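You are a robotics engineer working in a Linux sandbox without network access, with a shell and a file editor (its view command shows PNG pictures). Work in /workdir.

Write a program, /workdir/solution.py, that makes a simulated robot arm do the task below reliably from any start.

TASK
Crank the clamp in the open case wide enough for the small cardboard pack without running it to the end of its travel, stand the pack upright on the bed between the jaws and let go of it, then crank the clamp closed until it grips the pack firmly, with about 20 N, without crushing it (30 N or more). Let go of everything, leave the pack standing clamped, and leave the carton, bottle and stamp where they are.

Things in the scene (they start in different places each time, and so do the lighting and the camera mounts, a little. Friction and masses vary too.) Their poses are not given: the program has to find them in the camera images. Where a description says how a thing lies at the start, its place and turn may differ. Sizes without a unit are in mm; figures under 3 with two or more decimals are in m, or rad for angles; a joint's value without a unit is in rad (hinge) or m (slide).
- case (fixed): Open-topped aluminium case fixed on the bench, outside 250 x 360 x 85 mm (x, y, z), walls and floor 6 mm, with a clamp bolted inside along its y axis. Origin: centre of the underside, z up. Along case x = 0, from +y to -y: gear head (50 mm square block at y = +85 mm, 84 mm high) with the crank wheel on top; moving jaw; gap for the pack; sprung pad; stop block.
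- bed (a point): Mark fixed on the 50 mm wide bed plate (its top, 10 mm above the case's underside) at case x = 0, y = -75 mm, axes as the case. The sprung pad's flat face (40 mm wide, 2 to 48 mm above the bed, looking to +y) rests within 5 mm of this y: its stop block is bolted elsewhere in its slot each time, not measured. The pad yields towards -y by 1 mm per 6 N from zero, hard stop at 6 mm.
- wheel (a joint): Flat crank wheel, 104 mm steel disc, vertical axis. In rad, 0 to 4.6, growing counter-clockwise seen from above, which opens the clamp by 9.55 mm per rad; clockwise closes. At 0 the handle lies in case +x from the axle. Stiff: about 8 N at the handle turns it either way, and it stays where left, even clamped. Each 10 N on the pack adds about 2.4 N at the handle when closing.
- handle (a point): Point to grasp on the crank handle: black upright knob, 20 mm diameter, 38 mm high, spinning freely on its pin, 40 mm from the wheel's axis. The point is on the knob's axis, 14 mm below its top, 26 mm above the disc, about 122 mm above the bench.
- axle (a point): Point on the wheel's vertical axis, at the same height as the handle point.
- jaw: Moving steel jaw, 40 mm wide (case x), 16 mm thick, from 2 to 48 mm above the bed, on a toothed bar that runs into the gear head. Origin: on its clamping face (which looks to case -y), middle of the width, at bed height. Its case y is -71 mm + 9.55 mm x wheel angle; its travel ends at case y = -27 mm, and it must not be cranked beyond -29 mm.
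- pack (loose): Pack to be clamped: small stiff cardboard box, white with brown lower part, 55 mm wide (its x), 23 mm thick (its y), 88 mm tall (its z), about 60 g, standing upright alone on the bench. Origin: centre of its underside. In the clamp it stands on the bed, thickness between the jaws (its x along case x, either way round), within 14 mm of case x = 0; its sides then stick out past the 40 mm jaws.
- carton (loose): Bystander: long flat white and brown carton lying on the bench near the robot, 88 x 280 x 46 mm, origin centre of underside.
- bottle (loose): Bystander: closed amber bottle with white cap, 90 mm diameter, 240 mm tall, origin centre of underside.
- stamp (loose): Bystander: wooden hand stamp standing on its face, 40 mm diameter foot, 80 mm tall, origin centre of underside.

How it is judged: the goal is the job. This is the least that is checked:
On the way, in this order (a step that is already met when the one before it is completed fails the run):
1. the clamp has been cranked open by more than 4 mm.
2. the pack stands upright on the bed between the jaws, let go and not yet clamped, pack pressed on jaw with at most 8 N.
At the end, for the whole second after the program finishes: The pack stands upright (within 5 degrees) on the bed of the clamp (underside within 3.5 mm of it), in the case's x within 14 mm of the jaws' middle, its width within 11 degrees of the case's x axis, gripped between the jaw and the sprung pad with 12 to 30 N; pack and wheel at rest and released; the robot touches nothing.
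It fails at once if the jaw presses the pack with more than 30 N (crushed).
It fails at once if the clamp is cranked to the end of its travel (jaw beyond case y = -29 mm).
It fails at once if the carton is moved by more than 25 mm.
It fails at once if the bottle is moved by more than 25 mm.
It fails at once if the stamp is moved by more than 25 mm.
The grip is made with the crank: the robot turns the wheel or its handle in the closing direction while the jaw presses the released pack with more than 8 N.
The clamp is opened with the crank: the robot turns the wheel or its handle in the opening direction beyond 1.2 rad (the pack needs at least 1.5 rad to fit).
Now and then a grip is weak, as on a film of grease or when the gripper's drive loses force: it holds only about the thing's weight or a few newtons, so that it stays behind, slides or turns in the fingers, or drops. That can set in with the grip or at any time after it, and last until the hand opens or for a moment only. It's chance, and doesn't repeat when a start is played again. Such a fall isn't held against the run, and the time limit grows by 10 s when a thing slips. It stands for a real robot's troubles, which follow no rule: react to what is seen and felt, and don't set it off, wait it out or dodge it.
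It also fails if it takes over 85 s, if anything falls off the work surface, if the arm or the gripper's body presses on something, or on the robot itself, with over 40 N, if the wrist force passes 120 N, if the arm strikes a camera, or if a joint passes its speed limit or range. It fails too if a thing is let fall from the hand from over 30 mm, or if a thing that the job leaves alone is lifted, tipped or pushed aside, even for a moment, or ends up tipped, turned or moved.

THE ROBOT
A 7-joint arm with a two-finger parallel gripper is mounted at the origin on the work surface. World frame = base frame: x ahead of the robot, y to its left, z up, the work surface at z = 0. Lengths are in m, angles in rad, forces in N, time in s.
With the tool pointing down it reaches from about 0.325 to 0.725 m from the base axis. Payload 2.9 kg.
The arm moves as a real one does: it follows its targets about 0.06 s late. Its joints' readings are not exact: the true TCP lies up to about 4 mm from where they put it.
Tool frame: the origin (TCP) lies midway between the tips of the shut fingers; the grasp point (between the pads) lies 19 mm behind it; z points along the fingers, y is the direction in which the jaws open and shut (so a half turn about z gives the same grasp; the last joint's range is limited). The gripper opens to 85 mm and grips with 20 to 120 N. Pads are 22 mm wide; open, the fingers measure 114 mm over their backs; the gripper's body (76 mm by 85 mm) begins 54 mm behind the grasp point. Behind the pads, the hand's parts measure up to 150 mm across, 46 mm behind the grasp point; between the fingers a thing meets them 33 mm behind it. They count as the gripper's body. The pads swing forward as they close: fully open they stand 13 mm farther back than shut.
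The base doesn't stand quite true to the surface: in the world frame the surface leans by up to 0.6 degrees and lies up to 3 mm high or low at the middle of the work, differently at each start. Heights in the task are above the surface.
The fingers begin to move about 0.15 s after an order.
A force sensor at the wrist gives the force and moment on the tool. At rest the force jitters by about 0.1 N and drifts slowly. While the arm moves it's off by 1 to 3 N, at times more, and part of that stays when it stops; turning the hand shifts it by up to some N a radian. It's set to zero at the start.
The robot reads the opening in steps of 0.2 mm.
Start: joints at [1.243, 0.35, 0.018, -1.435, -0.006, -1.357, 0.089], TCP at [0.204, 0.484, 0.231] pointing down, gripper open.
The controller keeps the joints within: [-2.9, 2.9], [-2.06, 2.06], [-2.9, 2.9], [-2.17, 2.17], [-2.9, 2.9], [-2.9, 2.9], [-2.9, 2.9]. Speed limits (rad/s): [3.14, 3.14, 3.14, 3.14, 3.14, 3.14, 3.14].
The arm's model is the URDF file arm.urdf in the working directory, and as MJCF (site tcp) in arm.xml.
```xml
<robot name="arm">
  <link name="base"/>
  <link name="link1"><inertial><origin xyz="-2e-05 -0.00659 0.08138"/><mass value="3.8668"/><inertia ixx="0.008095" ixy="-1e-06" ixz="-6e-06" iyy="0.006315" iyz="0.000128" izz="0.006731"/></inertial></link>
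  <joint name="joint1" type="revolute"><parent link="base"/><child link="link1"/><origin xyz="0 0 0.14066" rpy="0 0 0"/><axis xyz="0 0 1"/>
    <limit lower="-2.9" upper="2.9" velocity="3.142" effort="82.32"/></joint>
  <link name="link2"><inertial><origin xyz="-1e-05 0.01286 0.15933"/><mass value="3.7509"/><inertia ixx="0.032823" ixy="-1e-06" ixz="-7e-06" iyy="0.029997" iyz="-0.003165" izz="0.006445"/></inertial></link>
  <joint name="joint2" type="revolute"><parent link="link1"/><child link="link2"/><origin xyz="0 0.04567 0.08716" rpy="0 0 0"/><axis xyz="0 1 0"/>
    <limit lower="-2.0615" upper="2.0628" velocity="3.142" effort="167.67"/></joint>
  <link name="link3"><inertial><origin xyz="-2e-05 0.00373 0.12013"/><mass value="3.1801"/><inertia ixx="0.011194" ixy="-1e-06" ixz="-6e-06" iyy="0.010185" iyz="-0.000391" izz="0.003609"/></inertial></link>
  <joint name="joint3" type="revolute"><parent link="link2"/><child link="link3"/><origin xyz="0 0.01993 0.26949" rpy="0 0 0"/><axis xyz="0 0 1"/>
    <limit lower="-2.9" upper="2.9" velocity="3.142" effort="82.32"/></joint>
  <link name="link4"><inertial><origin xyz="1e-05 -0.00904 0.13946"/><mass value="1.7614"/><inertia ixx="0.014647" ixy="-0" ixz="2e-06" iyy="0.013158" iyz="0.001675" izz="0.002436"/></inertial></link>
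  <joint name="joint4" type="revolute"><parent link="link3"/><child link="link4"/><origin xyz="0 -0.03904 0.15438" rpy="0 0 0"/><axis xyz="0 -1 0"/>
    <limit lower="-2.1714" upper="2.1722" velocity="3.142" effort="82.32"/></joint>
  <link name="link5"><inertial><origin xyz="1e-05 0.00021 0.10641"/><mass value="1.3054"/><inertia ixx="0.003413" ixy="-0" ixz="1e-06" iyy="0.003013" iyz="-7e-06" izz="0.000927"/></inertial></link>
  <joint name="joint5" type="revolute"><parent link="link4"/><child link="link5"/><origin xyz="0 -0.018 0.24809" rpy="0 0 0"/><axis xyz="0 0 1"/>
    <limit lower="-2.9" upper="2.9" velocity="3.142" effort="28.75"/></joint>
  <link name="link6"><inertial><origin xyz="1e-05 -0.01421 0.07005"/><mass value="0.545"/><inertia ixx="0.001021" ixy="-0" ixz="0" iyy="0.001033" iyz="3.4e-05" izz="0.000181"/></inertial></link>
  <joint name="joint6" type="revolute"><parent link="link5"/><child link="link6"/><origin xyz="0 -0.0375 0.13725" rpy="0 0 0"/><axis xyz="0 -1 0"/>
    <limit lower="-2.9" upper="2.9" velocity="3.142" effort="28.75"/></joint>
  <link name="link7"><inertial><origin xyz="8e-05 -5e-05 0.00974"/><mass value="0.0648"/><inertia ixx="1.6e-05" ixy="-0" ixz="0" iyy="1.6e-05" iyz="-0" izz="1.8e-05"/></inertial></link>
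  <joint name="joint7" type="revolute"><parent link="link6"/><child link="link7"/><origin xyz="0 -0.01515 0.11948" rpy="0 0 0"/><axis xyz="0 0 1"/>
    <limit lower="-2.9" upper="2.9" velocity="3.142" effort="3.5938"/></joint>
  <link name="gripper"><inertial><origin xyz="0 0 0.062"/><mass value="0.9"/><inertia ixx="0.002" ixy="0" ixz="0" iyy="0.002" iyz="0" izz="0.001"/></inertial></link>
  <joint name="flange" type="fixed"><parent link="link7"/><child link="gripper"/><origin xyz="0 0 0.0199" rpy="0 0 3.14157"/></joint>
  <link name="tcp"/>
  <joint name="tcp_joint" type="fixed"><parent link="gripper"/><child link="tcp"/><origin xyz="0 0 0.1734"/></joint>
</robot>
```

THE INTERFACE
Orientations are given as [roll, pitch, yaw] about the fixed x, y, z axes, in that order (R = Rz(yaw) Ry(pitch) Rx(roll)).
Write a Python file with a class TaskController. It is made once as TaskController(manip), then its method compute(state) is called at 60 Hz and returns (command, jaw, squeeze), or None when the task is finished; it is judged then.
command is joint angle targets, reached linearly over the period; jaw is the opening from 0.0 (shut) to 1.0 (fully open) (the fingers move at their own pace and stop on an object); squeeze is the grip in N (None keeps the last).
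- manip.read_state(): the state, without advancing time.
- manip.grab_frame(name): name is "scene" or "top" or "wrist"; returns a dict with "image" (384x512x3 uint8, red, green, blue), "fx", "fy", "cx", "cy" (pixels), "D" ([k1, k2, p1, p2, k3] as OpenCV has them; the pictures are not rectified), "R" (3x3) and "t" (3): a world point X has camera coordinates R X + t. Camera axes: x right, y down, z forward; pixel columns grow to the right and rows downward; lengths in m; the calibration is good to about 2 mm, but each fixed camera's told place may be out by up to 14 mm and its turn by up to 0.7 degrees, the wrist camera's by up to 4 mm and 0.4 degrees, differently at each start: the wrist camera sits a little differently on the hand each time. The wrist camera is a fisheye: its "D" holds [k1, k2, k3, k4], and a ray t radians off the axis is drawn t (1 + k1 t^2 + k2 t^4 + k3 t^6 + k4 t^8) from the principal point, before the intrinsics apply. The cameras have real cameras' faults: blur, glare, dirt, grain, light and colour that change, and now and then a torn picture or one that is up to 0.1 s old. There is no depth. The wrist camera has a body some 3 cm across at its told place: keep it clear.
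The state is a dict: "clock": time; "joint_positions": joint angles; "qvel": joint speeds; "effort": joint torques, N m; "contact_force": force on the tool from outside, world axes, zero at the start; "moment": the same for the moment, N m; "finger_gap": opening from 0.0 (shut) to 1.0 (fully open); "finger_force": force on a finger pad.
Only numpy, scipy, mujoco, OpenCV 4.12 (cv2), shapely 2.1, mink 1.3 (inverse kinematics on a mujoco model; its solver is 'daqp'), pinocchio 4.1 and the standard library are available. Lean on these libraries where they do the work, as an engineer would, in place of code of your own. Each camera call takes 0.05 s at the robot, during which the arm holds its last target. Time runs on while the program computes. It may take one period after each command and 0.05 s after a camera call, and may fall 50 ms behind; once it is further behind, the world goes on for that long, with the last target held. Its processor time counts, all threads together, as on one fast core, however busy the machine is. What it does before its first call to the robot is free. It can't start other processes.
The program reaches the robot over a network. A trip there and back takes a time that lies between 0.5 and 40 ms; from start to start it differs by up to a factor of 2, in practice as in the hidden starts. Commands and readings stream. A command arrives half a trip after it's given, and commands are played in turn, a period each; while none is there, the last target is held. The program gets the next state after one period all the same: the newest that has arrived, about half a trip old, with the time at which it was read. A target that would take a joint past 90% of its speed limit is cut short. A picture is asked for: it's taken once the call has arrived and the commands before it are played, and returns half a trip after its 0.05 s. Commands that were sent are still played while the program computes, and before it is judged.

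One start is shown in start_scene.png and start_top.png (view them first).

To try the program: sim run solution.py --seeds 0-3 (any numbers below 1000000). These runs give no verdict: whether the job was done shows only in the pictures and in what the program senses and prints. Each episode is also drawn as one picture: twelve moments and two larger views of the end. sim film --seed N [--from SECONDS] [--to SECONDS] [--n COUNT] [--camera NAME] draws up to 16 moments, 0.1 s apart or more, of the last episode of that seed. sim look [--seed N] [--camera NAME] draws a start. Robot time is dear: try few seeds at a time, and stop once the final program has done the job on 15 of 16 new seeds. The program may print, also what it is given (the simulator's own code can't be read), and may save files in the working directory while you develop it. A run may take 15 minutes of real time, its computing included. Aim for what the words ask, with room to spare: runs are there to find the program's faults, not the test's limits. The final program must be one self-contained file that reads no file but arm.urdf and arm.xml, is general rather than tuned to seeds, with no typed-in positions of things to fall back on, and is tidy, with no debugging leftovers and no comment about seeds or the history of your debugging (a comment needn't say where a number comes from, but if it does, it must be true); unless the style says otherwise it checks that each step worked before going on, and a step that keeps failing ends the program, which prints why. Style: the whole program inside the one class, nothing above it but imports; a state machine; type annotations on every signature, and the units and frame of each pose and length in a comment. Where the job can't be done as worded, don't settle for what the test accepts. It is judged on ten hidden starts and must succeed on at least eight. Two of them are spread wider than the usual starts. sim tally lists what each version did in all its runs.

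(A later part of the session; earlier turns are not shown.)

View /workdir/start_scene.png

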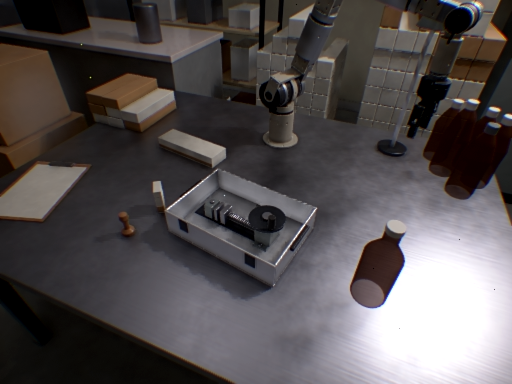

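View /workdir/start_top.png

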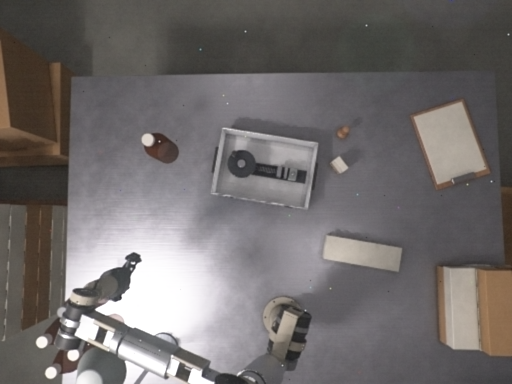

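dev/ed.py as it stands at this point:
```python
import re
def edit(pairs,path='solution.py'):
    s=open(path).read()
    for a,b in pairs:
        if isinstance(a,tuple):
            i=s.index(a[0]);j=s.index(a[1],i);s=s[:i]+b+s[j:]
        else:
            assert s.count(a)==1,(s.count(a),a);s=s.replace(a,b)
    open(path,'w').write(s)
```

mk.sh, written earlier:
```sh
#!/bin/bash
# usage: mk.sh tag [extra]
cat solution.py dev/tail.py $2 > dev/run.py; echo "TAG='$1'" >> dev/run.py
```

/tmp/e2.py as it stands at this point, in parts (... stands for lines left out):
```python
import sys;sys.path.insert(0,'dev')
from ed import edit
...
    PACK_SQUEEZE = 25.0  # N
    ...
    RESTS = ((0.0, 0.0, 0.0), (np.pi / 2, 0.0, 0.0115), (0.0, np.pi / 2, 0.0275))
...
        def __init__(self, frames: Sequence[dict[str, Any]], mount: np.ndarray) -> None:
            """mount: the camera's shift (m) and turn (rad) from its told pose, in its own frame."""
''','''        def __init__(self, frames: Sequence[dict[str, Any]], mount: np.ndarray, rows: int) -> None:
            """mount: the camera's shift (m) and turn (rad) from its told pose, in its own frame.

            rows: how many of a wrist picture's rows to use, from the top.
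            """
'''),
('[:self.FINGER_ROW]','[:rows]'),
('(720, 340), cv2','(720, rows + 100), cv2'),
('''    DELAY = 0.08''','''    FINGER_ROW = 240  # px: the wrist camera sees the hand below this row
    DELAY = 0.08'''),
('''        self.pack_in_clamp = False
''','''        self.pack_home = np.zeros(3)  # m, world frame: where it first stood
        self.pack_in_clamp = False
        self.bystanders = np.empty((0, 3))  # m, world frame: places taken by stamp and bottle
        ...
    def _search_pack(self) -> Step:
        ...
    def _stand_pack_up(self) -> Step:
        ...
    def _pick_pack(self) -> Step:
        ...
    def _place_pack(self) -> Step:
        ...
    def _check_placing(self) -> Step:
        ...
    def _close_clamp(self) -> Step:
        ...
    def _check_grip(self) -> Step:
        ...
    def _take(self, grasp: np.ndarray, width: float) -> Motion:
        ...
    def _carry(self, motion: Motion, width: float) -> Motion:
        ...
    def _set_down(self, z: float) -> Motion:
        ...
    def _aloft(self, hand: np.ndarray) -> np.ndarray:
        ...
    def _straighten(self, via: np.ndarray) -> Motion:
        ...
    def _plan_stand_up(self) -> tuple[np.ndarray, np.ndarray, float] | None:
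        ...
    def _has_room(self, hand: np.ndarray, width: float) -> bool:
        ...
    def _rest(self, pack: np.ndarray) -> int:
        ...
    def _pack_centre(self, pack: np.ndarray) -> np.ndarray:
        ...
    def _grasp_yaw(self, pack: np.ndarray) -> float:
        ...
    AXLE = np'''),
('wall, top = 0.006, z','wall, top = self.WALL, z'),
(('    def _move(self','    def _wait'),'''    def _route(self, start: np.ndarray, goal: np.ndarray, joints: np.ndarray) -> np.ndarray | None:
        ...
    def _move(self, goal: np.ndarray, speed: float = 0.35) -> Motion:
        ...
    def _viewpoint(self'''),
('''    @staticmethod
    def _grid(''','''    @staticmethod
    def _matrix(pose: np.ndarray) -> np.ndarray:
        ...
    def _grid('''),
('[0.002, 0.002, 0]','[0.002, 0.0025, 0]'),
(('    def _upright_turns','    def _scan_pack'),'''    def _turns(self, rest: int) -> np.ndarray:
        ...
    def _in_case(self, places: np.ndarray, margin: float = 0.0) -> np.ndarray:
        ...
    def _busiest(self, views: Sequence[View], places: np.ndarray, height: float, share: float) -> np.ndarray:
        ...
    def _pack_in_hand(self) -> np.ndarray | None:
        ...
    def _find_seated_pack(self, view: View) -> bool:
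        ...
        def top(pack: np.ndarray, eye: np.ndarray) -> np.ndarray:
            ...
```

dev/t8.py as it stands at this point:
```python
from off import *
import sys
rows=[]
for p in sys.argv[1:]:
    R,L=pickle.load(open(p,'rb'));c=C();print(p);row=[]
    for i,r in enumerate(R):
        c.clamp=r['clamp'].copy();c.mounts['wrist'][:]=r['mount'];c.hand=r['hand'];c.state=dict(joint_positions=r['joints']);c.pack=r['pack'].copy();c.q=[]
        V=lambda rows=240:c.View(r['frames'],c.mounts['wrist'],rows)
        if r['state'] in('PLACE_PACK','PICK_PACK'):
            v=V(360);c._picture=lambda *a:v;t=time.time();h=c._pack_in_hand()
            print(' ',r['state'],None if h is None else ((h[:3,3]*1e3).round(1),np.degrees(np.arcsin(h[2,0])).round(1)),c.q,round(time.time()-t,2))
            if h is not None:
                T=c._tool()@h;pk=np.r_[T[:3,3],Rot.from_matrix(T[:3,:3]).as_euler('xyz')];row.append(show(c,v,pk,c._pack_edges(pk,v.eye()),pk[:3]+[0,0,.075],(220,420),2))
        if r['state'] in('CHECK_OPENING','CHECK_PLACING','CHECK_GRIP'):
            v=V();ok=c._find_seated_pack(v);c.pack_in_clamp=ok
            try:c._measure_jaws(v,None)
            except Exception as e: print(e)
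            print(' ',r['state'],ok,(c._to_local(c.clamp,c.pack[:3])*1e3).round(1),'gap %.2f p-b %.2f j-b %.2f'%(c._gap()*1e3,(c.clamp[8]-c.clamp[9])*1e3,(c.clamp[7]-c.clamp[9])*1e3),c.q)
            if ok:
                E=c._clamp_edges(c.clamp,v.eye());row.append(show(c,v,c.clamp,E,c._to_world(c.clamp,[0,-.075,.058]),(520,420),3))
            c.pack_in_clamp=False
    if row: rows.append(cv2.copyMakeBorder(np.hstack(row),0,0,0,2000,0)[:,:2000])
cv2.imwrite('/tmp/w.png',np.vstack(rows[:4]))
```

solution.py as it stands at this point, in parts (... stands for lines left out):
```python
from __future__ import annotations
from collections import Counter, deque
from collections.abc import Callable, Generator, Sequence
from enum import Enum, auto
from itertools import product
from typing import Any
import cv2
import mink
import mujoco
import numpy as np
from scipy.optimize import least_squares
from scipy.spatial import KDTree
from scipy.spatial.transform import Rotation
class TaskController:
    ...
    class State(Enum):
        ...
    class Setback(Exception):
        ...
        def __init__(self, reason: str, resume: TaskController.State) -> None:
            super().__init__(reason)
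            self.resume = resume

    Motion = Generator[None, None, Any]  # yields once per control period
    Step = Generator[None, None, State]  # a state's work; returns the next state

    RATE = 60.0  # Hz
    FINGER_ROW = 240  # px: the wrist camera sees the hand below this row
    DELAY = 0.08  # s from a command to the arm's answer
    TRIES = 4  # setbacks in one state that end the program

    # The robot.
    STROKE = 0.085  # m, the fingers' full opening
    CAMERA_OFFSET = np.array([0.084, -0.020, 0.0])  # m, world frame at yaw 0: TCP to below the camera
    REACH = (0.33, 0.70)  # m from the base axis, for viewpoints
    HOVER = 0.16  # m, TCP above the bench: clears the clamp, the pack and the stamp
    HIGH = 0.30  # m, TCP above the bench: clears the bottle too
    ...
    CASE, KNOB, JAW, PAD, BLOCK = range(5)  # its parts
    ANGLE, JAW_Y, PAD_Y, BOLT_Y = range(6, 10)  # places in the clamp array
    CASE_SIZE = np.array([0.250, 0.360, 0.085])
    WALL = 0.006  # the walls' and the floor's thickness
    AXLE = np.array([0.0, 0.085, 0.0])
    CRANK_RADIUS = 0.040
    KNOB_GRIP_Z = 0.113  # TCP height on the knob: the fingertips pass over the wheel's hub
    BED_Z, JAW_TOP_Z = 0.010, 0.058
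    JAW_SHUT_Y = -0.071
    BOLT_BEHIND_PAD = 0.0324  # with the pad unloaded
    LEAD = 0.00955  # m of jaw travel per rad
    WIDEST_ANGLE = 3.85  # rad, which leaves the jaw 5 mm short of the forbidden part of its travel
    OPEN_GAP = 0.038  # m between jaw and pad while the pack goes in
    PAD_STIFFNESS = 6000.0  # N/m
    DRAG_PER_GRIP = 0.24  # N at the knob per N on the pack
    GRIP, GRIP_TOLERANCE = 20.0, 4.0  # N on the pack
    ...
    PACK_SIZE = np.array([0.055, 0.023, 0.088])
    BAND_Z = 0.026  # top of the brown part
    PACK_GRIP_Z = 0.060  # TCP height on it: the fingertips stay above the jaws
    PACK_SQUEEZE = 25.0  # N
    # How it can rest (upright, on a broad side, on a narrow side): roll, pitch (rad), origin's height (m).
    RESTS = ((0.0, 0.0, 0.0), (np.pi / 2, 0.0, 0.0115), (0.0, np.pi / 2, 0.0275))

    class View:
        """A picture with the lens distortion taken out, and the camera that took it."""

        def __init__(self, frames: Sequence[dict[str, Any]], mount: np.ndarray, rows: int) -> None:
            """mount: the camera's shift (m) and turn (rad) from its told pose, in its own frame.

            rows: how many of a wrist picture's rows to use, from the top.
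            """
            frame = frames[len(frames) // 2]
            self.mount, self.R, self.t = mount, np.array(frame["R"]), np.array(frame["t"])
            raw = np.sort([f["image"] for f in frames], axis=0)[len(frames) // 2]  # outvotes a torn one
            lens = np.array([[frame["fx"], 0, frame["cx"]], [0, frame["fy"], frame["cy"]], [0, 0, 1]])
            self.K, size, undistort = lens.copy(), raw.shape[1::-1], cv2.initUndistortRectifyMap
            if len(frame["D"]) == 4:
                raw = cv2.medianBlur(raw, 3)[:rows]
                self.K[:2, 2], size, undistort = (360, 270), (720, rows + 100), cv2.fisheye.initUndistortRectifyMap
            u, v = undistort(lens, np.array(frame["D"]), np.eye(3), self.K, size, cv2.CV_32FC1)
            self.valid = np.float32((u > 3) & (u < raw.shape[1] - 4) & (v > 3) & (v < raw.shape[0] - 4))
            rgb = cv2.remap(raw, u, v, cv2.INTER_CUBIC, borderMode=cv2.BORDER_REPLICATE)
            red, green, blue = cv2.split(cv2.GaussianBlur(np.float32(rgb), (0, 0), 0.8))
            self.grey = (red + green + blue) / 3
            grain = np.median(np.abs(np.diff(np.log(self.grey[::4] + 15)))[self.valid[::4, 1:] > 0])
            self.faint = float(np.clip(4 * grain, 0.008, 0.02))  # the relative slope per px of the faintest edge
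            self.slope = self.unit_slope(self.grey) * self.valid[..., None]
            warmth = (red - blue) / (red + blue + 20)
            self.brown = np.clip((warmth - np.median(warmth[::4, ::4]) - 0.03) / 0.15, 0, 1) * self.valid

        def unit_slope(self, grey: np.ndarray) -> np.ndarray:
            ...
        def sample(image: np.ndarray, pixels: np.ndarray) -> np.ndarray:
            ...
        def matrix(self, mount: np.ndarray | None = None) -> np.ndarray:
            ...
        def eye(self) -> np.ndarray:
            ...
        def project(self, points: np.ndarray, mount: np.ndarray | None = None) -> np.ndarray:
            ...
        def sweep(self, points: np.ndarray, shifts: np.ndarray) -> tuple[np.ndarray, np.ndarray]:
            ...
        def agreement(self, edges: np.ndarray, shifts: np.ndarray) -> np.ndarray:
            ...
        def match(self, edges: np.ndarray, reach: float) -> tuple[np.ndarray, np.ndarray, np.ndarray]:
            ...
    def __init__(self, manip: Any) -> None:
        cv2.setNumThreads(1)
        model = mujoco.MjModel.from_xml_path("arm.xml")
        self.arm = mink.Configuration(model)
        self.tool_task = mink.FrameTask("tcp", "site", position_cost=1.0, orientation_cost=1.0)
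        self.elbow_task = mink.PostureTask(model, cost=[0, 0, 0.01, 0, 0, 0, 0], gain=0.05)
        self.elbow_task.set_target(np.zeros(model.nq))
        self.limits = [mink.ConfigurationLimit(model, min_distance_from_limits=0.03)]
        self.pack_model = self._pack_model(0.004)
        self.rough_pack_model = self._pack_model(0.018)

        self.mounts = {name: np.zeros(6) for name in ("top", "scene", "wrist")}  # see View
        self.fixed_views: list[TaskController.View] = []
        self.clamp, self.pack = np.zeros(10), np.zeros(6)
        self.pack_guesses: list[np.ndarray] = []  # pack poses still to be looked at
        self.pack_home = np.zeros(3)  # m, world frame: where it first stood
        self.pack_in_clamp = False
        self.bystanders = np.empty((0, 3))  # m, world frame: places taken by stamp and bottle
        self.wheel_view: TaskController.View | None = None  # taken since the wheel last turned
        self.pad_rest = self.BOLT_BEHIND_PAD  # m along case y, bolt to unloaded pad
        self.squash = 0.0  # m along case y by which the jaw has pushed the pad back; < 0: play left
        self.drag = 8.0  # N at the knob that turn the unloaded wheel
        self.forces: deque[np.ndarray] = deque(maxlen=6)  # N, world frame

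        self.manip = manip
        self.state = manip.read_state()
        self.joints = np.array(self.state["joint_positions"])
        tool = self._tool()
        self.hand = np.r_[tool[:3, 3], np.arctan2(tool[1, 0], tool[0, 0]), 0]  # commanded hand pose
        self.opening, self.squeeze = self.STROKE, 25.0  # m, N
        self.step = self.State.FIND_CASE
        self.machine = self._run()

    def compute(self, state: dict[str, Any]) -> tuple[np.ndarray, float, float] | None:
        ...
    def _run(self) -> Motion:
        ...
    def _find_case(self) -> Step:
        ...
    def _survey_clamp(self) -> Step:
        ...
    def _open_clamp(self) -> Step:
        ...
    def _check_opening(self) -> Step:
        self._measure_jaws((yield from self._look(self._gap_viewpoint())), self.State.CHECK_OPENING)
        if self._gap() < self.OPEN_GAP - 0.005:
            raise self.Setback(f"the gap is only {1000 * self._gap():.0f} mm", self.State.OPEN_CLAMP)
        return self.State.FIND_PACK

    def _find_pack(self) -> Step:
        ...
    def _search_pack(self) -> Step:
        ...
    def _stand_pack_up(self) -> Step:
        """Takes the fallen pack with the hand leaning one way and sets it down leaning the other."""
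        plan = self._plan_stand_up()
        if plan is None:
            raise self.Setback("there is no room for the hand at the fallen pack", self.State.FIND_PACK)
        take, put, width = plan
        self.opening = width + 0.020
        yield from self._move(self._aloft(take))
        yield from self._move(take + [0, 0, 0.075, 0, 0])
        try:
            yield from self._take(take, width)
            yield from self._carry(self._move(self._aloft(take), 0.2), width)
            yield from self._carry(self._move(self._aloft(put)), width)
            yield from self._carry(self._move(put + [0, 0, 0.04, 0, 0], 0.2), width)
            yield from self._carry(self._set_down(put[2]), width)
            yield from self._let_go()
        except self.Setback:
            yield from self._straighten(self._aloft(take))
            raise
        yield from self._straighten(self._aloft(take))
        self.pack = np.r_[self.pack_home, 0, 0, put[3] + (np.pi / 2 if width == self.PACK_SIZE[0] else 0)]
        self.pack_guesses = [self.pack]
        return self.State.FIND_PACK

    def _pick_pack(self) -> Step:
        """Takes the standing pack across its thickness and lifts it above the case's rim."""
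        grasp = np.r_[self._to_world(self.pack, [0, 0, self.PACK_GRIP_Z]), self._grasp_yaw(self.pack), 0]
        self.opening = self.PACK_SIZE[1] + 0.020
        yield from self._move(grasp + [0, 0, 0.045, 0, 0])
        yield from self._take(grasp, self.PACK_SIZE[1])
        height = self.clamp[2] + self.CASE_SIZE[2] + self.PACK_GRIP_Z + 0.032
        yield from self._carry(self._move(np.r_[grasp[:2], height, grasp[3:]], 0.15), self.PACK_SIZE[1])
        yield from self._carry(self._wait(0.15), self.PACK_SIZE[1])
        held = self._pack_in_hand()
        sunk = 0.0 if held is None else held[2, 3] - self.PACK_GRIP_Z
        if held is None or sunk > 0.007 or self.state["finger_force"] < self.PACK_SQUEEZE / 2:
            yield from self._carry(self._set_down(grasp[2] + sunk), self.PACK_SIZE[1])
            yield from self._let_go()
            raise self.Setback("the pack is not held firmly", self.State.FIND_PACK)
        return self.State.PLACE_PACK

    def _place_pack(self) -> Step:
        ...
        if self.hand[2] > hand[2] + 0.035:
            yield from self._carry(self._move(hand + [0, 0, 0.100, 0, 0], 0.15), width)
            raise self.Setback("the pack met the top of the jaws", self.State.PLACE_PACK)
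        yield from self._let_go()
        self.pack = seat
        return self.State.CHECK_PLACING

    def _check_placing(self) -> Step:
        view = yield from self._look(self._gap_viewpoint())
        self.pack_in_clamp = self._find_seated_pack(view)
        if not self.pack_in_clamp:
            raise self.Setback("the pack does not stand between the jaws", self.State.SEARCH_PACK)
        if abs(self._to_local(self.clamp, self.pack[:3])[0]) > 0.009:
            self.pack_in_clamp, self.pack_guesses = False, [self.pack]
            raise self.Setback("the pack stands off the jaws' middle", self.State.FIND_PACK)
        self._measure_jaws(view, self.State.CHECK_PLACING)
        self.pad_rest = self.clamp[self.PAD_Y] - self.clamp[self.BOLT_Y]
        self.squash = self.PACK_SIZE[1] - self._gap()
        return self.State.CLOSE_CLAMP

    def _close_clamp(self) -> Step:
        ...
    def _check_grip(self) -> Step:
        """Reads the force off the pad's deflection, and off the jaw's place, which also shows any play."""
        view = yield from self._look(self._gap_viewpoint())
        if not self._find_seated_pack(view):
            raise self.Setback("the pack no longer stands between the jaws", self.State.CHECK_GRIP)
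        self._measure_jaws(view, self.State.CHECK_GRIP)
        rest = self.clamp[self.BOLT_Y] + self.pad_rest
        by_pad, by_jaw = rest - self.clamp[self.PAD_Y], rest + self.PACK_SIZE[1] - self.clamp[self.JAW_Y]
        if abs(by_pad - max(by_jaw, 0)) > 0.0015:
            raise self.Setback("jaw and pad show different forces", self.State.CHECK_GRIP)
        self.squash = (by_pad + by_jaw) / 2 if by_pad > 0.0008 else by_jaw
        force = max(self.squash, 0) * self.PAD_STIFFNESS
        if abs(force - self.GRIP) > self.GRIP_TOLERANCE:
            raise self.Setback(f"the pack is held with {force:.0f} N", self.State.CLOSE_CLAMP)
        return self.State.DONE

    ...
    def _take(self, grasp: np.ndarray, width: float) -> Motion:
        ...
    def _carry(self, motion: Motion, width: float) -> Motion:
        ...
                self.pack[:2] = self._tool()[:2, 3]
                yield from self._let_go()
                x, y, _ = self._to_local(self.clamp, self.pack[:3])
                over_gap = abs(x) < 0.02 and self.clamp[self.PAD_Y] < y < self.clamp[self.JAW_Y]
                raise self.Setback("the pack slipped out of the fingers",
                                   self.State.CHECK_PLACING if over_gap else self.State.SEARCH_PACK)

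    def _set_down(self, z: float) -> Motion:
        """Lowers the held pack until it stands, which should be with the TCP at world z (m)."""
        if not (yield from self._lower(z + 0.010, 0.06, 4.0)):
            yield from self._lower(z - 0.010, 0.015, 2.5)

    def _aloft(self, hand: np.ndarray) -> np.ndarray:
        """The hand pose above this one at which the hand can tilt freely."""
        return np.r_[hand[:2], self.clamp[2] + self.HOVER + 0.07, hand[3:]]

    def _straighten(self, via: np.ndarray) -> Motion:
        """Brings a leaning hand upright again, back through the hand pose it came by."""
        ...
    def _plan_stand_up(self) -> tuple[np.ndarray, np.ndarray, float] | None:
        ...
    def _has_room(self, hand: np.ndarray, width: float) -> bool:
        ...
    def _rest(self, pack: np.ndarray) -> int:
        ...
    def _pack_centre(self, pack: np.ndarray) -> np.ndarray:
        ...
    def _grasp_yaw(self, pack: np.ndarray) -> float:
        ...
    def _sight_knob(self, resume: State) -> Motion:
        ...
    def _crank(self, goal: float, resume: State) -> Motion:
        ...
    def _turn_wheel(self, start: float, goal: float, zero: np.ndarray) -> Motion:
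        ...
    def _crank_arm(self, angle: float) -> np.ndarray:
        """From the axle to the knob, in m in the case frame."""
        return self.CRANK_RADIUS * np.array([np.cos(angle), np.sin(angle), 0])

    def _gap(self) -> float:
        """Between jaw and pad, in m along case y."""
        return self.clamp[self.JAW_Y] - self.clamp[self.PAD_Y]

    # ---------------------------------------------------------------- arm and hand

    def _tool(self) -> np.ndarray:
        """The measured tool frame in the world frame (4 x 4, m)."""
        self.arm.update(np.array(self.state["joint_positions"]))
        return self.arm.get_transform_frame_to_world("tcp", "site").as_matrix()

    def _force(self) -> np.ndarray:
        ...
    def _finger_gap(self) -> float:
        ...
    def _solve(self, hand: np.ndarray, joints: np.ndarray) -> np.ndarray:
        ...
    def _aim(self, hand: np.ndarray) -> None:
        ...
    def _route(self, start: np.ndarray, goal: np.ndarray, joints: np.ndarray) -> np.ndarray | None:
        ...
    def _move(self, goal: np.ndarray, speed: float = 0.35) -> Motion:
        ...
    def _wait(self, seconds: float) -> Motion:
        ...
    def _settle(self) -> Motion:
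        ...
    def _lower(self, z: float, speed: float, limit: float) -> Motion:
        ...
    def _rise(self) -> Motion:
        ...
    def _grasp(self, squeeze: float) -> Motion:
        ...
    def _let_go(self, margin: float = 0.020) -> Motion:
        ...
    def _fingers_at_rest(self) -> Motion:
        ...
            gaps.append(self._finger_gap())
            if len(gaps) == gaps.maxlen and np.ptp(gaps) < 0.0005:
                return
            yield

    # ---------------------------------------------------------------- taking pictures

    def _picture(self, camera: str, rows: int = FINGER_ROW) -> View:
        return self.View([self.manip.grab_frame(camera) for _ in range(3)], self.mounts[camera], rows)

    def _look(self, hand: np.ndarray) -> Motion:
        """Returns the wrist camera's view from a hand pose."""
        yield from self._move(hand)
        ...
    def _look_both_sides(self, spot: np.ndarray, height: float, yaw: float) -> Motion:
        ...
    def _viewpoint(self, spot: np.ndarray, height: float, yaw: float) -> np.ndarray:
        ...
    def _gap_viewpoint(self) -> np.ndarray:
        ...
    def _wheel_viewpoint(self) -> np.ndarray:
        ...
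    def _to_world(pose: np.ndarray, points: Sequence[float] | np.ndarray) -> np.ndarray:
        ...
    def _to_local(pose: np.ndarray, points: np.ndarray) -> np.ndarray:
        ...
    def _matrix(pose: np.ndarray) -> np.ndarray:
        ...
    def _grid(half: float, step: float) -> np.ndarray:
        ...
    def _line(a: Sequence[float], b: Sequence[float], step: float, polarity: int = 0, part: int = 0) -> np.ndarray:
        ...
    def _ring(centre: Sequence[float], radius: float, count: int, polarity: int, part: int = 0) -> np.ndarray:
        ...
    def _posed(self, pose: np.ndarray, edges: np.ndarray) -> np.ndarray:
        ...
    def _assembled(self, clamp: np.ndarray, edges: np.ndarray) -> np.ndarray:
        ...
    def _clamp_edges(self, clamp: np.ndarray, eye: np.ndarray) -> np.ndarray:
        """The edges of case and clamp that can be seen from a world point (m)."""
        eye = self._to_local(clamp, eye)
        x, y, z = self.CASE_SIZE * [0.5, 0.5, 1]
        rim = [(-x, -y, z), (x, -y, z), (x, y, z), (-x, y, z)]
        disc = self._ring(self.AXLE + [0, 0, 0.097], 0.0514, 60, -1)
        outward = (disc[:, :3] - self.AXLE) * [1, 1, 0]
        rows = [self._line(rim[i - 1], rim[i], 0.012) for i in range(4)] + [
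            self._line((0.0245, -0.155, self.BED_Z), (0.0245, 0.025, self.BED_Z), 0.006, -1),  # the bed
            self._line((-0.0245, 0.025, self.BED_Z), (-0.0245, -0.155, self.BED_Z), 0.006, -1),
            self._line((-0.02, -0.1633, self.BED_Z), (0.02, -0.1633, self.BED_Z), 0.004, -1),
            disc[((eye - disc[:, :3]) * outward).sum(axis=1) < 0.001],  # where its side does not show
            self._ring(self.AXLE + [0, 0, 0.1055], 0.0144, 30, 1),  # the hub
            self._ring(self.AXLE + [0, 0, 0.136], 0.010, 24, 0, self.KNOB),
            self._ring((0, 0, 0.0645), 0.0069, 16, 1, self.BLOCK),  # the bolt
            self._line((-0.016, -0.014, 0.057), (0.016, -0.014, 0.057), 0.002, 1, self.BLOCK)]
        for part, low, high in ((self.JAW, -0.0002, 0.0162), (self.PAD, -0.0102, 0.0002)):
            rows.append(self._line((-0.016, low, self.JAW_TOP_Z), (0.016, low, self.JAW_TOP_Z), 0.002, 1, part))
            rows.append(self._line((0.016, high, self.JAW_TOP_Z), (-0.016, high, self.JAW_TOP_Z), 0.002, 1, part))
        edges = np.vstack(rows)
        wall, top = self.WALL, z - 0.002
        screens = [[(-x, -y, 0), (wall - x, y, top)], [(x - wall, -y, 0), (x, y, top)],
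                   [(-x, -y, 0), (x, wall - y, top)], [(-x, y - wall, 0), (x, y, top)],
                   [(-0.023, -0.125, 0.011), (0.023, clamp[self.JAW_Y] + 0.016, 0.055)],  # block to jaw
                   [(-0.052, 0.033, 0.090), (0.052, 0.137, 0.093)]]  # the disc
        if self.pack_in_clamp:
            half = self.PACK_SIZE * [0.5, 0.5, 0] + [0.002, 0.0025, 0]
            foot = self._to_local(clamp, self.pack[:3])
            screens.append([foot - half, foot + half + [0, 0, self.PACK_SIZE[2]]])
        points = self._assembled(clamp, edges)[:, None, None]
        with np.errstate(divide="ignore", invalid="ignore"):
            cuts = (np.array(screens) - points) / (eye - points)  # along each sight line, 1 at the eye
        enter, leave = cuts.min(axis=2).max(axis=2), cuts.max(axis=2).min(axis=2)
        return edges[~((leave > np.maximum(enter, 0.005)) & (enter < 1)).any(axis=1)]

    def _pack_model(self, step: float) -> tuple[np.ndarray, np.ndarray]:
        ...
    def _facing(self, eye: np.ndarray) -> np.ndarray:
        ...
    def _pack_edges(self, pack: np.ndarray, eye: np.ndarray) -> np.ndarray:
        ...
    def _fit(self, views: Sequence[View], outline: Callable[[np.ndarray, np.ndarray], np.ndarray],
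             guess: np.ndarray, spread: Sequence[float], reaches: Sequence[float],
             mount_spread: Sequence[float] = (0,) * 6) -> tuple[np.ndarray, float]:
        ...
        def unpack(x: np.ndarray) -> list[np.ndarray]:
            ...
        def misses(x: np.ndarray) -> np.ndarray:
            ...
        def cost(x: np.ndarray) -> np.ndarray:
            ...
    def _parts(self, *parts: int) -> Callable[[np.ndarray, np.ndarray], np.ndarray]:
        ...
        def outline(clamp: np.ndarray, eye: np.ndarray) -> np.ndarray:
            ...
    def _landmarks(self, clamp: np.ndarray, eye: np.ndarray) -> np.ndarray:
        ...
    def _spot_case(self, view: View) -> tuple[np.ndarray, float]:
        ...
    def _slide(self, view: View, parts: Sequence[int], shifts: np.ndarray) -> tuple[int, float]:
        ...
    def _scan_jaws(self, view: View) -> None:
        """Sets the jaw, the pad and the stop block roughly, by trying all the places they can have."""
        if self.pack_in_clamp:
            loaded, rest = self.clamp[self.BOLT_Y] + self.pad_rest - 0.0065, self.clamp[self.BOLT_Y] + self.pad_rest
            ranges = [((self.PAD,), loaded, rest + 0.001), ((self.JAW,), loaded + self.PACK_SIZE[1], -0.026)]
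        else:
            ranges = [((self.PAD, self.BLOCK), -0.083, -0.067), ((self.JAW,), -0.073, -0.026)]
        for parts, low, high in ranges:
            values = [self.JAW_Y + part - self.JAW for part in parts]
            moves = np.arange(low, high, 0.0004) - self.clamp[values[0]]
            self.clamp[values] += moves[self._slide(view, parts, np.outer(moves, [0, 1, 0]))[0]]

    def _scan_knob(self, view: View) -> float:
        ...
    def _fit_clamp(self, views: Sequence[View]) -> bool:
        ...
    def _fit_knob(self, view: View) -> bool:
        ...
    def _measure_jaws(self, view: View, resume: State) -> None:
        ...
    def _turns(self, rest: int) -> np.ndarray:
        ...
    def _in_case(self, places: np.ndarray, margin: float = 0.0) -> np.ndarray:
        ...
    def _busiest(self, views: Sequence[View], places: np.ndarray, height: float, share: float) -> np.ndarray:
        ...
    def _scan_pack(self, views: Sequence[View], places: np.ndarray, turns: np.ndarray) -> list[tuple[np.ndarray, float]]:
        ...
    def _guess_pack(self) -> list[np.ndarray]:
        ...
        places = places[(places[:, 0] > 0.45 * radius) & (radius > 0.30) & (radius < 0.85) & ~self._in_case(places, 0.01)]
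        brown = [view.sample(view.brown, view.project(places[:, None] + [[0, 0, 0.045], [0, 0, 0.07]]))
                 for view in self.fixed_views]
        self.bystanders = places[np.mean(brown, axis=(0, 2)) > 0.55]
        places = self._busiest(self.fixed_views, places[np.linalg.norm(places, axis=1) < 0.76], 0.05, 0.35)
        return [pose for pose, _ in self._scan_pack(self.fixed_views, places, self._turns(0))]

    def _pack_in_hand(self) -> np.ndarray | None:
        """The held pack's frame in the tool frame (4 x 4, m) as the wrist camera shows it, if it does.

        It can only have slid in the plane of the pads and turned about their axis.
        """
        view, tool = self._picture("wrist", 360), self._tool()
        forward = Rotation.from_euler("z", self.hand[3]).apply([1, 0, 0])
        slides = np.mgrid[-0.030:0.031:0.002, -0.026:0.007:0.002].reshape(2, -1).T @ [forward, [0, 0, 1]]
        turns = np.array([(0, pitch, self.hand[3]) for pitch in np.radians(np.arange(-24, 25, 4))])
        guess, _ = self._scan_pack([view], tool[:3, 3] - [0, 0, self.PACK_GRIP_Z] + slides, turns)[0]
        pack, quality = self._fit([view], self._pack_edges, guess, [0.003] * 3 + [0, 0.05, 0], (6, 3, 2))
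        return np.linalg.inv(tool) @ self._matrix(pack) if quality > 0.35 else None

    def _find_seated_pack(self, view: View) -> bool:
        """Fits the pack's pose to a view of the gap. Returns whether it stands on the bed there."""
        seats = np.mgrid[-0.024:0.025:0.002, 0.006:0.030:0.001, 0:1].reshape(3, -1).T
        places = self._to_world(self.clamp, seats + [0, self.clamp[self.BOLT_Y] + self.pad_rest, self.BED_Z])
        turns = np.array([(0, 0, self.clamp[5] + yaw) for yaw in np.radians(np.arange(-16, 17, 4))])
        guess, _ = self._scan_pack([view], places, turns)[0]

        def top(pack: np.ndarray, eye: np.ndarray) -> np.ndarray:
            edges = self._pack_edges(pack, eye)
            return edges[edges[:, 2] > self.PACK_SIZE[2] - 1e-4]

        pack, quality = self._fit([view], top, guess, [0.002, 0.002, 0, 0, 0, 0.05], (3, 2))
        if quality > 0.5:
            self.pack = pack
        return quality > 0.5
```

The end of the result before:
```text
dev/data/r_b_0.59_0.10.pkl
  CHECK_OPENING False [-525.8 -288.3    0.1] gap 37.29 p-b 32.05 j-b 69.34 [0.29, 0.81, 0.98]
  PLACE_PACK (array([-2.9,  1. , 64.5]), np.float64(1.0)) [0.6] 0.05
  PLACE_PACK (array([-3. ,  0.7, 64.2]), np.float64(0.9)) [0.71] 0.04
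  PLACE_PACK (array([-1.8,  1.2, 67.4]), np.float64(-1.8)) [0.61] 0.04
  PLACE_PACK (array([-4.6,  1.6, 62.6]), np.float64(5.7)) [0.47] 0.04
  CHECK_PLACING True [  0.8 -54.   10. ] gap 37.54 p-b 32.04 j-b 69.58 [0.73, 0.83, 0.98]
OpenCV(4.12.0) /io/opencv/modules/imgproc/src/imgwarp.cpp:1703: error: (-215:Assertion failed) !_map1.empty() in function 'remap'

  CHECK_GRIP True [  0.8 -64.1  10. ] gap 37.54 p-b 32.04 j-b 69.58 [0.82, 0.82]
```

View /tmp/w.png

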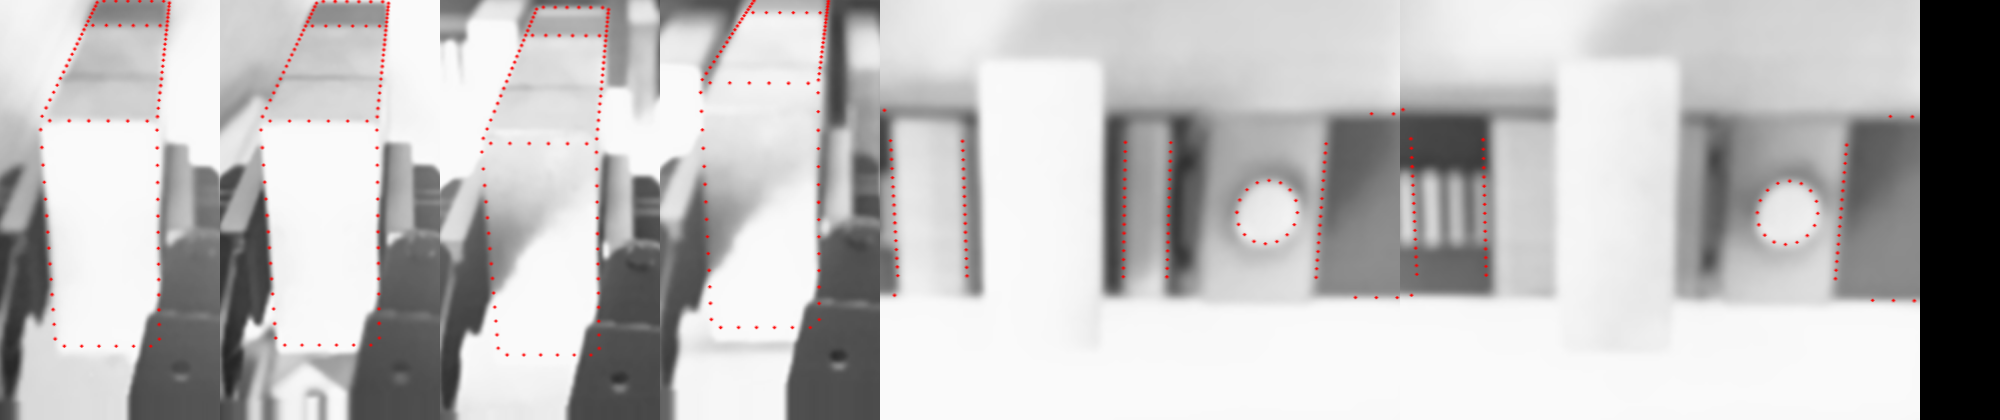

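```bash
cd /workdir; cat > /tmp/e3.py <<'EOF'
import sys;sys.path.insert(0,'dev')
from ed import edit
edit([
('''        def __init__(self, frames: Sequence[dict[str, Any]], mount: np.ndarray, rows: int) -> None:
            """mount: the camera's shift (m) and turn (rad) from its told pose, in its own frame.

            rows: how many of a wrist picture's rows to use, from the top.
            """
''','''        FINGER_ROW = 240  # px: the wrist camera sees the hand below this row

        def __init__(self, frames: Sequence[dict[str, Any]], mount: np.ndarray) -> None:
            """mount: the camera's shift (m) and turn (rad) from its told pose, in its own frame."""
'''),
('[:rows]','[:self.FINGER_ROW]'),
('(720, rows + 100), cv2','(720, 340), cv2'),
('''    FINGER_ROW = 240  # px: the wrist camera sees the hand below this row
    DELAY = 0.08''','''    DELAY = 0.08'''),
(', rows: int = FINGER_ROW',''),(', self.mounts[camera], rows)',', self.mounts[camera])'),
('''        self.pad_rest = self.BOLT_BEHIND_PAD  # m along case y, bolt to unloaded pad
        self.squash = 0.0  # m along case y by which the jaw has pushed the pad back; < 0: play left
''','''        self.play = 0.0  # m along case y by which the open gap is wider than the pack is thick
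        self.unloaded = np.zeros(2)  # m along case y from the bolt to jaw and pad, before the closing
        self.squash = 0.0  # m along case y by which the jaw has pushed the pad back; < 0: play left
'''),
('''self.State.OPEN_CLAMP)
        return self.State.FIND_PACK''','''self.State.OPEN_CLAMP)
        self.play = self._gap() - self.PACK_SIZE[1]
        return self.State.FIND_PACK'''),
(('        height = self.clamp[2] + self.CASE_SIZE[2] + self.PACK_GRIP_Z + 0.032','    def _check_placing'),'''        band = self._band_in_hand()
        height = self.clamp[2] + self.CASE_SIZE[2] + self.PACK_GRIP_Z + 0.032
        yield from self._carry(self._move(np.r_[grasp[:2], height, grasp[3:]], 0.15), self.PACK_SIZE[1])
        yield from self._carry(self._wait(0.15), self.PACK_SIZE[1])
        if abs(self._band_in_hand() - band) > 0.006 or self.state["finger_force"] < self.PACK_SQUEEZE / 2:
            yield from self._carry(self._set_down(grasp[2], 0.10), self.PACK_SIZE[1])
            yield from self._let_go()
            raise self.Setback("the pack is not held firmly", self.State.FIND_PACK)
        return self.State.PLACE_PACK

    def _place_pack(self) -> Step:
        """Stands the pack on the bed, midway between jaw and pad."""
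        middle = (self.clamp[self.JAW_Y] + self.clamp[self.PAD_Y]) / 2
        seat = np.r_[self._to_world(self.clamp, [0, middle, self.BED_Z]), 0, 0, self.clamp[5]]
        hand, width = np.r_[seat[:3] + [0, 0, self.PACK_GRIP_Z], seat[5], 0], self.PACK_SIZE[1]
        yield from self._carry(self._move(np.r_[hand[:2], self.hand[2], hand[3:]], 0.25), width)
        yield from self._carry(self._settle(), width)
        yield from self._carry(self._set_down(hand[2], 0.07), width)
        if self.hand[2] > hand[2] + 0.035:
            yield from self._carry(self._move(hand + [0, 0, 0.100, 0, 0], 0.15), width)
            raise self.Setback("the pack met the top of the jaws", self.State.PLACE_PACK)
        yield from self._let_go()
        self.pack = seat
        return self.State.CHECK_PLACING

'''),
('''        self.pad_rest = self.clamp[self.PAD_Y] - self.clamp[self.BOLT_Y]
        self.squash = self.PACK_SIZE[1] - self._gap()
''','''        self.unloaded, self.squash = self._from_bolt(), -self.play
'''),
('''        rest = self.clamp[self.BOLT_Y] + self.pad_rest
        by_pad, by_jaw = rest - self.clamp[self.PAD_Y], rest + self.PACK_SIZE[1] - self.clamp[self.JAW_Y]
''','''        by_jaw, by_pad = self.unloaded - self._from_bolt() - [self.play, 0]
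'''),
('''    # ---------------------------------------------------------------- arm and hand''','''    def _from_bolt(self) -> np.ndarray:
        """From the stop block's bolt to the jaw and to the pad, in m along case y."""
        return self.clamp[[self.JAW_Y, self.PAD_Y]] - self.clamp[self.BOLT_Y]

    # ---------------------------------------------------------------- arm and hand'''),
('self._set_down(put[2])','self._set_down(put[2], 0.06)'),
(('    def _set_down','    def _aloft'),'''    def _set_down(self, z: float, speed: float) -> Motion:
        """Lowers the held pack at a speed (m/s) until it stands, which should be with the TCP at world z (m)."""
        if not (yield from self._lower(z + 0.010, speed, 4.0)):
            yield from self._lower(z - 0.010, 0.015, 2.5)

'''),
(('        for part, low, high in ((self.JAW','        edges = np.vstack(rows)'),'''        backs = [(self.JAW, 0.018, 0.010, 0.0162), (self.JAW, -0.010, -0.018, 0.0162), (self.PAD, -0.017, 0.017, -0.0102)]
        faces = [] if self.pack_in_clamp else [(self.JAW, -0.016, 0.016, -0.0002), (self.PAD, 0.016, -0.016, 0.0002)]
        rows += [self._line((x0, y0, self.JAW_TOP_Z), (x1, y0, self.JAW_TOP_Z), 0.0015, 1, part)
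                 for part, x0, x1, y0 in backs + faces]
'''),
(('        if self.pack_in_clamp:\n            half','        points = self._assembled(clamp, edges)[:, None'),''),
(('            loaded, rest = ','        else:\n            ranges'),'''            rest, pack_y = self.clamp[self.BOLT_Y] + self.BOLT_BEHIND_PAD, self._to_local(self.clamp, self.pack[:3])[1]
            ranges = [((self.PAD,), rest - 0.0065, rest + 0.001), ((self.JAW,), pack_y + 0.008, -0.026)]
'''),
('self.clamp[self.BOLT_Y] + self.pad_rest, self.BED_Z]','self.clamp[self.BOLT_Y] + self.BOLT_BEHIND_PAD, self.BED_Z]'),
(('    def _pack_in_hand','    def _find_seated_pack'),'''    def _band_in_hand(self) -> float:
        """How far (m) along the tool's z axis from the TCP the held pack's brown part appears to be."""
        view, tool = self._picture("wrist"), self._tool()
        face = np.mgrid[0:1, -0.006:0.007:0.002, 0:0.110:0.001].reshape(3, 7, -1).T + self.PACK_SIZE * [0.5, 0, 0]
        brown = view.sample(view.brown, view.project(face @ tool[:3, :3].T + tool[:3, 3])).mean(axis=1)
        return float(np.average(face[:, 0, 2], weights=np.maximum(brown - brown.max() / 2, 1e-6)))

'''),
])
edit([(("        if r['state'] in('PLACE_PACK'","        if r['state'] in('CHECK_O"),"""        if r['state'] in('PLACE_PACK','PICK_PACK'):
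            v=V();c._picture=lambda *a:v;print(' ',r['state'],'band',round(1e3*c._band_in_hand(),1))
"""),("V=lambda rows=240:c.View(r['frames'],c.mounts['wrist'],rows)","V=lambda:c.View(r['frames'],c.mounts['wrist'])")],'dev/t8.py')
EOF
python /tmp/e3.py; cat >> dev/tail.py <<'EOF'
    def _band_in_hand(s):
        b=super()._band_in_hand();print(f"    band {1e3*b:.1f} ff {s.state['finger_force']:.1f} gap {85*s.state['finger_gap']:.1f}");return b
    def _check_grip(s):
        try: return (yield from super()._check_grip())
        finally: print('    by jaw/pad N',((s.unloaded-s._from_bolt()-[s.play,0])*6000).round(1),'drag',round(s.drag,1),'pack',(1e3*s._to_local(s.clamp,s.pack[:3])).round(1))
EOF
OMP_NUM_THREADS=1 python dev/t8.py dev/data/r_b*; dev/mk.sh c; sim run dev/run.py --seeds 1-4
```

```text
dev/data/r_b_0.59_0.10.pkl
  CHECK_OPENING False [-525.8 -288.3    0.1] gap 37.32 p-b 32.05 j-b 69.38 [0.29, 0.81, 0.99]
  PLACE_PACK band 41.4
  PLACE_PACK band 40.5
  PLACE_PACK band 42.0
  PLACE_PACK band 43.2
  CHECK_PLACING True [  0.8 -54.   10. ] gap 37.46 p-b 32.03 j-b 69.48 [0.73, 0.83, 0.98]
  CHECK_GRIP True [  0.8 -64.1  10. ] gap 22.80 p-b 28.93 j-b 51.73 [0.82, 0.82, 0.96]
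seed 1: ran (46.5 s, 0.55 s of it while the program computed)
  peaks (forces smoothed over 0.04 s; joint_speed as a share of its limit): {'wrist_N': 18.82, 'joint_speed': 0.78}
  printed:
      FIND_CASE 0.0-0.0 ang 0.000 jaw -71.00 (by ang -71.00) pad -75.00 p-b 32.40 gap 4.00 q []
      SURVEY_CLAMP 0.0-7.8 ang 0.519 jaw -66.23 (by ang -66.04) pad -76.09 p-b 32.02 gap 9.86 q [0.8, 0.79]
        case [ 0.6594  0.1313 -0.0042  0.0064  0.0089  0.3165] mount [ 0.0023  0.0004 -0.0018 -0.0025 -0.0008 -0.0024]
      OPEN_CLAMP 7.8-16.0 ang 0.523 jaw -66.23 (by ang -66.01) pad -76.09 p-b 32.02 gap 9.86 q [0.74, 0.79]
      CHECK_OPENING 16.0-17.7 ang 0.523 jaw -37.69 (by ang -66.01) pad -76.38 p-b 32.05 gap 38.70 q [0.68, 0.96]
      FIND_PACK 17.7-22.0 ang 0.523 jaw -37.69 (by ang -66.01) pad -76.38 p-b 32.05 gap 38.70 q [0.93, 0.86, 0.73]
        pack [ 0.5405 -0.377  -0.0008  0.      0.      0.2913]
        band 38.8 ff 26.2 gap 22.4
        band 38.6 ff 26.0 gap 22.4
      PICK_PACK 22.0-26.5 ang 0.523 jaw -37.69 (by ang -66.01) pad -76.38 p-b 32.05 gap 38.70 q []
      PLACE_PACK 26.5-32.4 ang 0.523 jaw -37.69 (by ang -66.01) pad -76.38 p-b 32.05 gap 38.70 q []
      CHECK_PLACING 32.4-33.5 ang 0.523 jaw -37.59 (by ang -66.01) pad -76.17 p-b 32.13 gap 38.57 q [0.89, 0.72, 0.93]
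      CLOSE_CLAMP 33.5-43.0 ang 3.492 jaw -37.59 (by ang -37.65) pad -76.17 p-b 32.13 gap 38.57 q [0.77, 0.58]
        by jaw/pad N [19.7 20.1] drag 8.5 pack [ -0.4 -68.7  10. ]
      CHECK_GRIP 43.0-44.9 ang 3.492 jaw -56.53 (by ang -37.65) pad -79.47 p-b 28.78 gap 22.94 q [0.94, 0.82, 0.91]
    Done at 44.9 s: the pack is held with 19.9 N.
      saved dev/data/r_c_0.66_0.13.pkl
seed 2: ran (45.63 s, 0.54 s of it while the program computed)
  peaks (forces smoothed over 0.04 s; joint_speed as a share of its limit): {'wrist_N': 15.51, 'joint_speed': 0.77}
  printed:
      FIND_CASE 0.0-0.0 ang 0.000 jaw -71.00 (by ang -71.00) pad -75.00 p-b 32.40 gap 4.00 q []
      SURVEY_CLAMP 0.0-7.5 ang 0.697 jaw -64.74 (by ang -64.34) pad -73.06 p-b 32.50 gap 8.32 q [0.8, 0.81]
        case [ 0.4367 -0.0093 -0.0052  0.0046  0.0045 -0.2818] mount [-0.0009 -0.0008 -0.0027 -0.0021  0.0015  0.002 ]
      OPEN_CLAMP 7.5-15.8 ang 0.698 jaw -64.74 (by ang -64.33) pad -73.06 p-b 32.50 gap 8.32 q [0.82, 0.73]
      CHECK_OPENING 15.8-17.5 ang 0.698 jaw -34.67 (by ang -64.33) pad -73.08 p-b 32.43 gap 38.41 q [0.58, 0.97]
      FIND_PACK 17.5-21.3 ang 0.698 jaw -34.67 (by ang -64.33) pad -73.08 p-b 32.43 gap 38.41 q [0.85, 0.97, 0.67]
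        pack [ 0.4537 -0.305  -0.0045  0.      0.      0.9491]
        band 34.3 ff 25.8 gap 22.4
        band 35.3 ff 25.5 gap 22.4
      PICK_PACK 21.3-25.2 ang 0.698 jaw -34.67 (by ang -64.33) pad -73.08 p-b 32.43 gap 38.41 q []
      PLACE_PACK 25.2-30.9 ang 0.698 jaw -34.67 (by ang -64.33) pad -73.08 p-b 32.43 gap 38.41 q []
      CHECK_PLACING 30.9-31.8 ang 0.698 jaw -34.32 (by ang -64.33) pad -73.32 p-b 32.20 gap 39.00 q [0.99, 0.6, 0.96]
      CLOSE_CLAMP 31.8-41.8 ang 3.794 jaw -34.32 (by ang -34.77) pad -73.32 p-b 32.20 gap 39.00 q [0.79, 0.85]
        by jaw/pad N [17.4 18.8] drag 8.6 pack [ -1.  -65.7  10. ]
      CHECK_GRIP 41.8-44.1 ang 3.794 jaw -52.74 (by ang -34.77) pad -76.57 p-b 29.08 gap 23.83 q [0.96, 0.59, 0.97]
    Done at 44.1 s: the pack is held with 18.1 N.
      saved dev/data/r_c_0.44_-0.01.pkl
seed 3: ran (46.84 s, 0.59 s of it while the program computed)
  peaks (forces smoothed over 0.04 s; joint_speed as a share of its limit): {'wrist_N': 16.08, 'joint_speed': 0.76}
  printed:
      FIND_CASE 0.0-0.0 ang 0.000 jaw -71.00 (by ang -71.00) pad -75.00 p-b 32.40 gap 4.00 q []
      SURVEY_CLAMP 0.0-8.1 ang 0.365 jaw -67.71 (by ang -67.51) pad -76.03 p-b 32.30 gap 8.32 q [0.84, 0.84]
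        case [ 0.4225  0.0937 -0.0047  0.0028 -0.0061  0.0613] mount [-0.0013  0.0023 -0.0014 -0.0031 -0.0041 -0.0003]
      OPEN_CLAMP 8.1-16.6 ang 0.369 jaw -67.71 (by ang -67.48) pad -76.03 p-b 32.30 gap 8.32 q [0.79, 0.7]
      CHECK_OPENING 16.6-18.6 ang 0.369 jaw -37.91 (by ang -67.48) pad -76.14 p-b 32.23 gap 38.23 q [0.72, 0.98]
      FIND_PACK 18.6-23.1 ang 0.369 jaw -37.91 (by ang -67.48) pad -76.14 p-b 32.23 gap 38.23 q [0.84, 0.95, 0.62]
        pack [ 0.378  -0.2938 -0.0027  0.      0.      1.7643]
        band 40.2 ff 25.1 gap 22.4
        band 40.1 ff 24.7 gap 22.4
      PICK_PACK 23.1-26.9 ang 0.369 jaw -37.91 (by ang -67.48) pad -76.14 p-b 32.23 gap 38.23 q []
      PLACE_PACK 26.9-32.3 ang 0.369 jaw -37.91 (by ang -67.48) pad -76.14 p-b 32.23 gap 38.23 q []
      CHECK_PLACING 32.3-33.3 ang 0.369 jaw -38.10 (by ang -67.48) pad -76.24 p-b 32.25 gap 38.14 q [0.94, 0.77, 0.96]
      CLOSE_CLAMP 33.3-43.3 ang 3.435 jaw -38.10 (by ang -38.19) pad -76.24 p-b 32.25 gap 38.14 q [0.78, 0.56]
        by jaw/pad N [20.9 20.5] drag 8.4 pack [ -0.6 -68.6  10. ]
      CHECK_GRIP 43.3-45.2 ang 3.435 jaw -56.72 (by ang -38.19) pad -79.55 p-b 28.84 gap 22.83 q [0.96, 0.82, 0.94]
    Done at 45.2 s: the pack is held with 20.7 N.
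      saved dev/data/r_c_0.42_0.09.pkl
seed 4: ran (46.08 s, 0.54 s of it while the program computed)
  peaks (forces smoothed over 0.04 s; joint_speed as a share of its limit): {'wrist_N': 18.9, 'joint_speed': 0.77}
  printed:
      FIND_CASE 0.0-0.0 ang 0.000 jaw -71.00 (by ang -71.00) pad -75.00 p-b 32.40 gap 4.00 q []
      SURVEY_CLAMP 0.0-7.3 ang 0.691 jaw -64.57 (by ang -64.40) pad -76.73 p-b 32.12 gap 12.17 q [0.87, 0.88]
        case [ 0.5061  0.0878 -0.0044 -0.0037  0.0079 -0.2852] mount [ 0.      0.0016 -0.0015 -0.0029 -0.0015  0.0013]
      OPEN_CLAMP 7.3-15.6 ang 0.681 jaw -64.57 (by ang -64.50) pad -76.73 p-b 32.12 gap 12.17 q [0.9, 0.6]
      CHECK_OPENING 15.6-17.5 ang 0.681 jaw -38.25 (by ang -64.50) pad -76.62 p-b 32.13 gap 38.36 q [0.66, 0.98]
      FIND_PACK 17.5-21.8 ang 0.681 jaw -38.25 (by ang -64.50) pad -76.62 p-b 32.13 gap 38.36 q [0.97, 0.83, 0.45]
        pack [ 5.257e-01 -2.349e-01 -2.100e-03  0.000e+00  0.000e+00  2.333e+00]
        band 36.7 ff 26.7 gap 22.4
        band 36.6 ff 26.4 gap 22.4
      PICK_PACK 21.8-26.4 ang 0.681 jaw -38.25 (by ang -64.50) pad -76.62 p-b 32.13 gap 38.36 q []
      PLACE_PACK 26.4-32.0 ang 0.681 jaw -38.25 (by ang -64.50) pad -76.62 p-b 32.13 gap 38.36 q []
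      CHECK_PLACING 32.0-32.9 ang 0.681 jaw -38.58 (by ang -64.50) pad -76.67 p-b 32.08 gap 38.08 q [0.89, 0.69, 0.97]
      CLOSE_CLAMP 32.9-42.3 ang 3.366 jaw -38.58 (by ang -38.85) pad -76.67 p-b 32.08 gap 38.08 q [0.9, 0.72]
        by jaw/pad N [20.  21.3] drag 8.7 pack [ -0.7 -68.9  10. ]
      CHECK_GRIP 42.3-44.5 ang 3.366 jaw -57.34 (by ang -38.85) pad -80.29 p-b 28.52 gap 22.94 q [0.9, 0.82, 0.98]
    Done at 44.5 s: the pack is held with 20.7 N.
      saved dev/data/r_c_0.51_0.09.pkl
seed 1 drawn, picture: /workdir/pics/film_13_1.png
seed 2 drawn, picture: /workdir/pics/film_13_2.png
seed 3 drawn, picture: /workdir/pics/film_13_3.png
seed 4 drawn, picture: /workdir/pics/film_13_4.png
4 run
```

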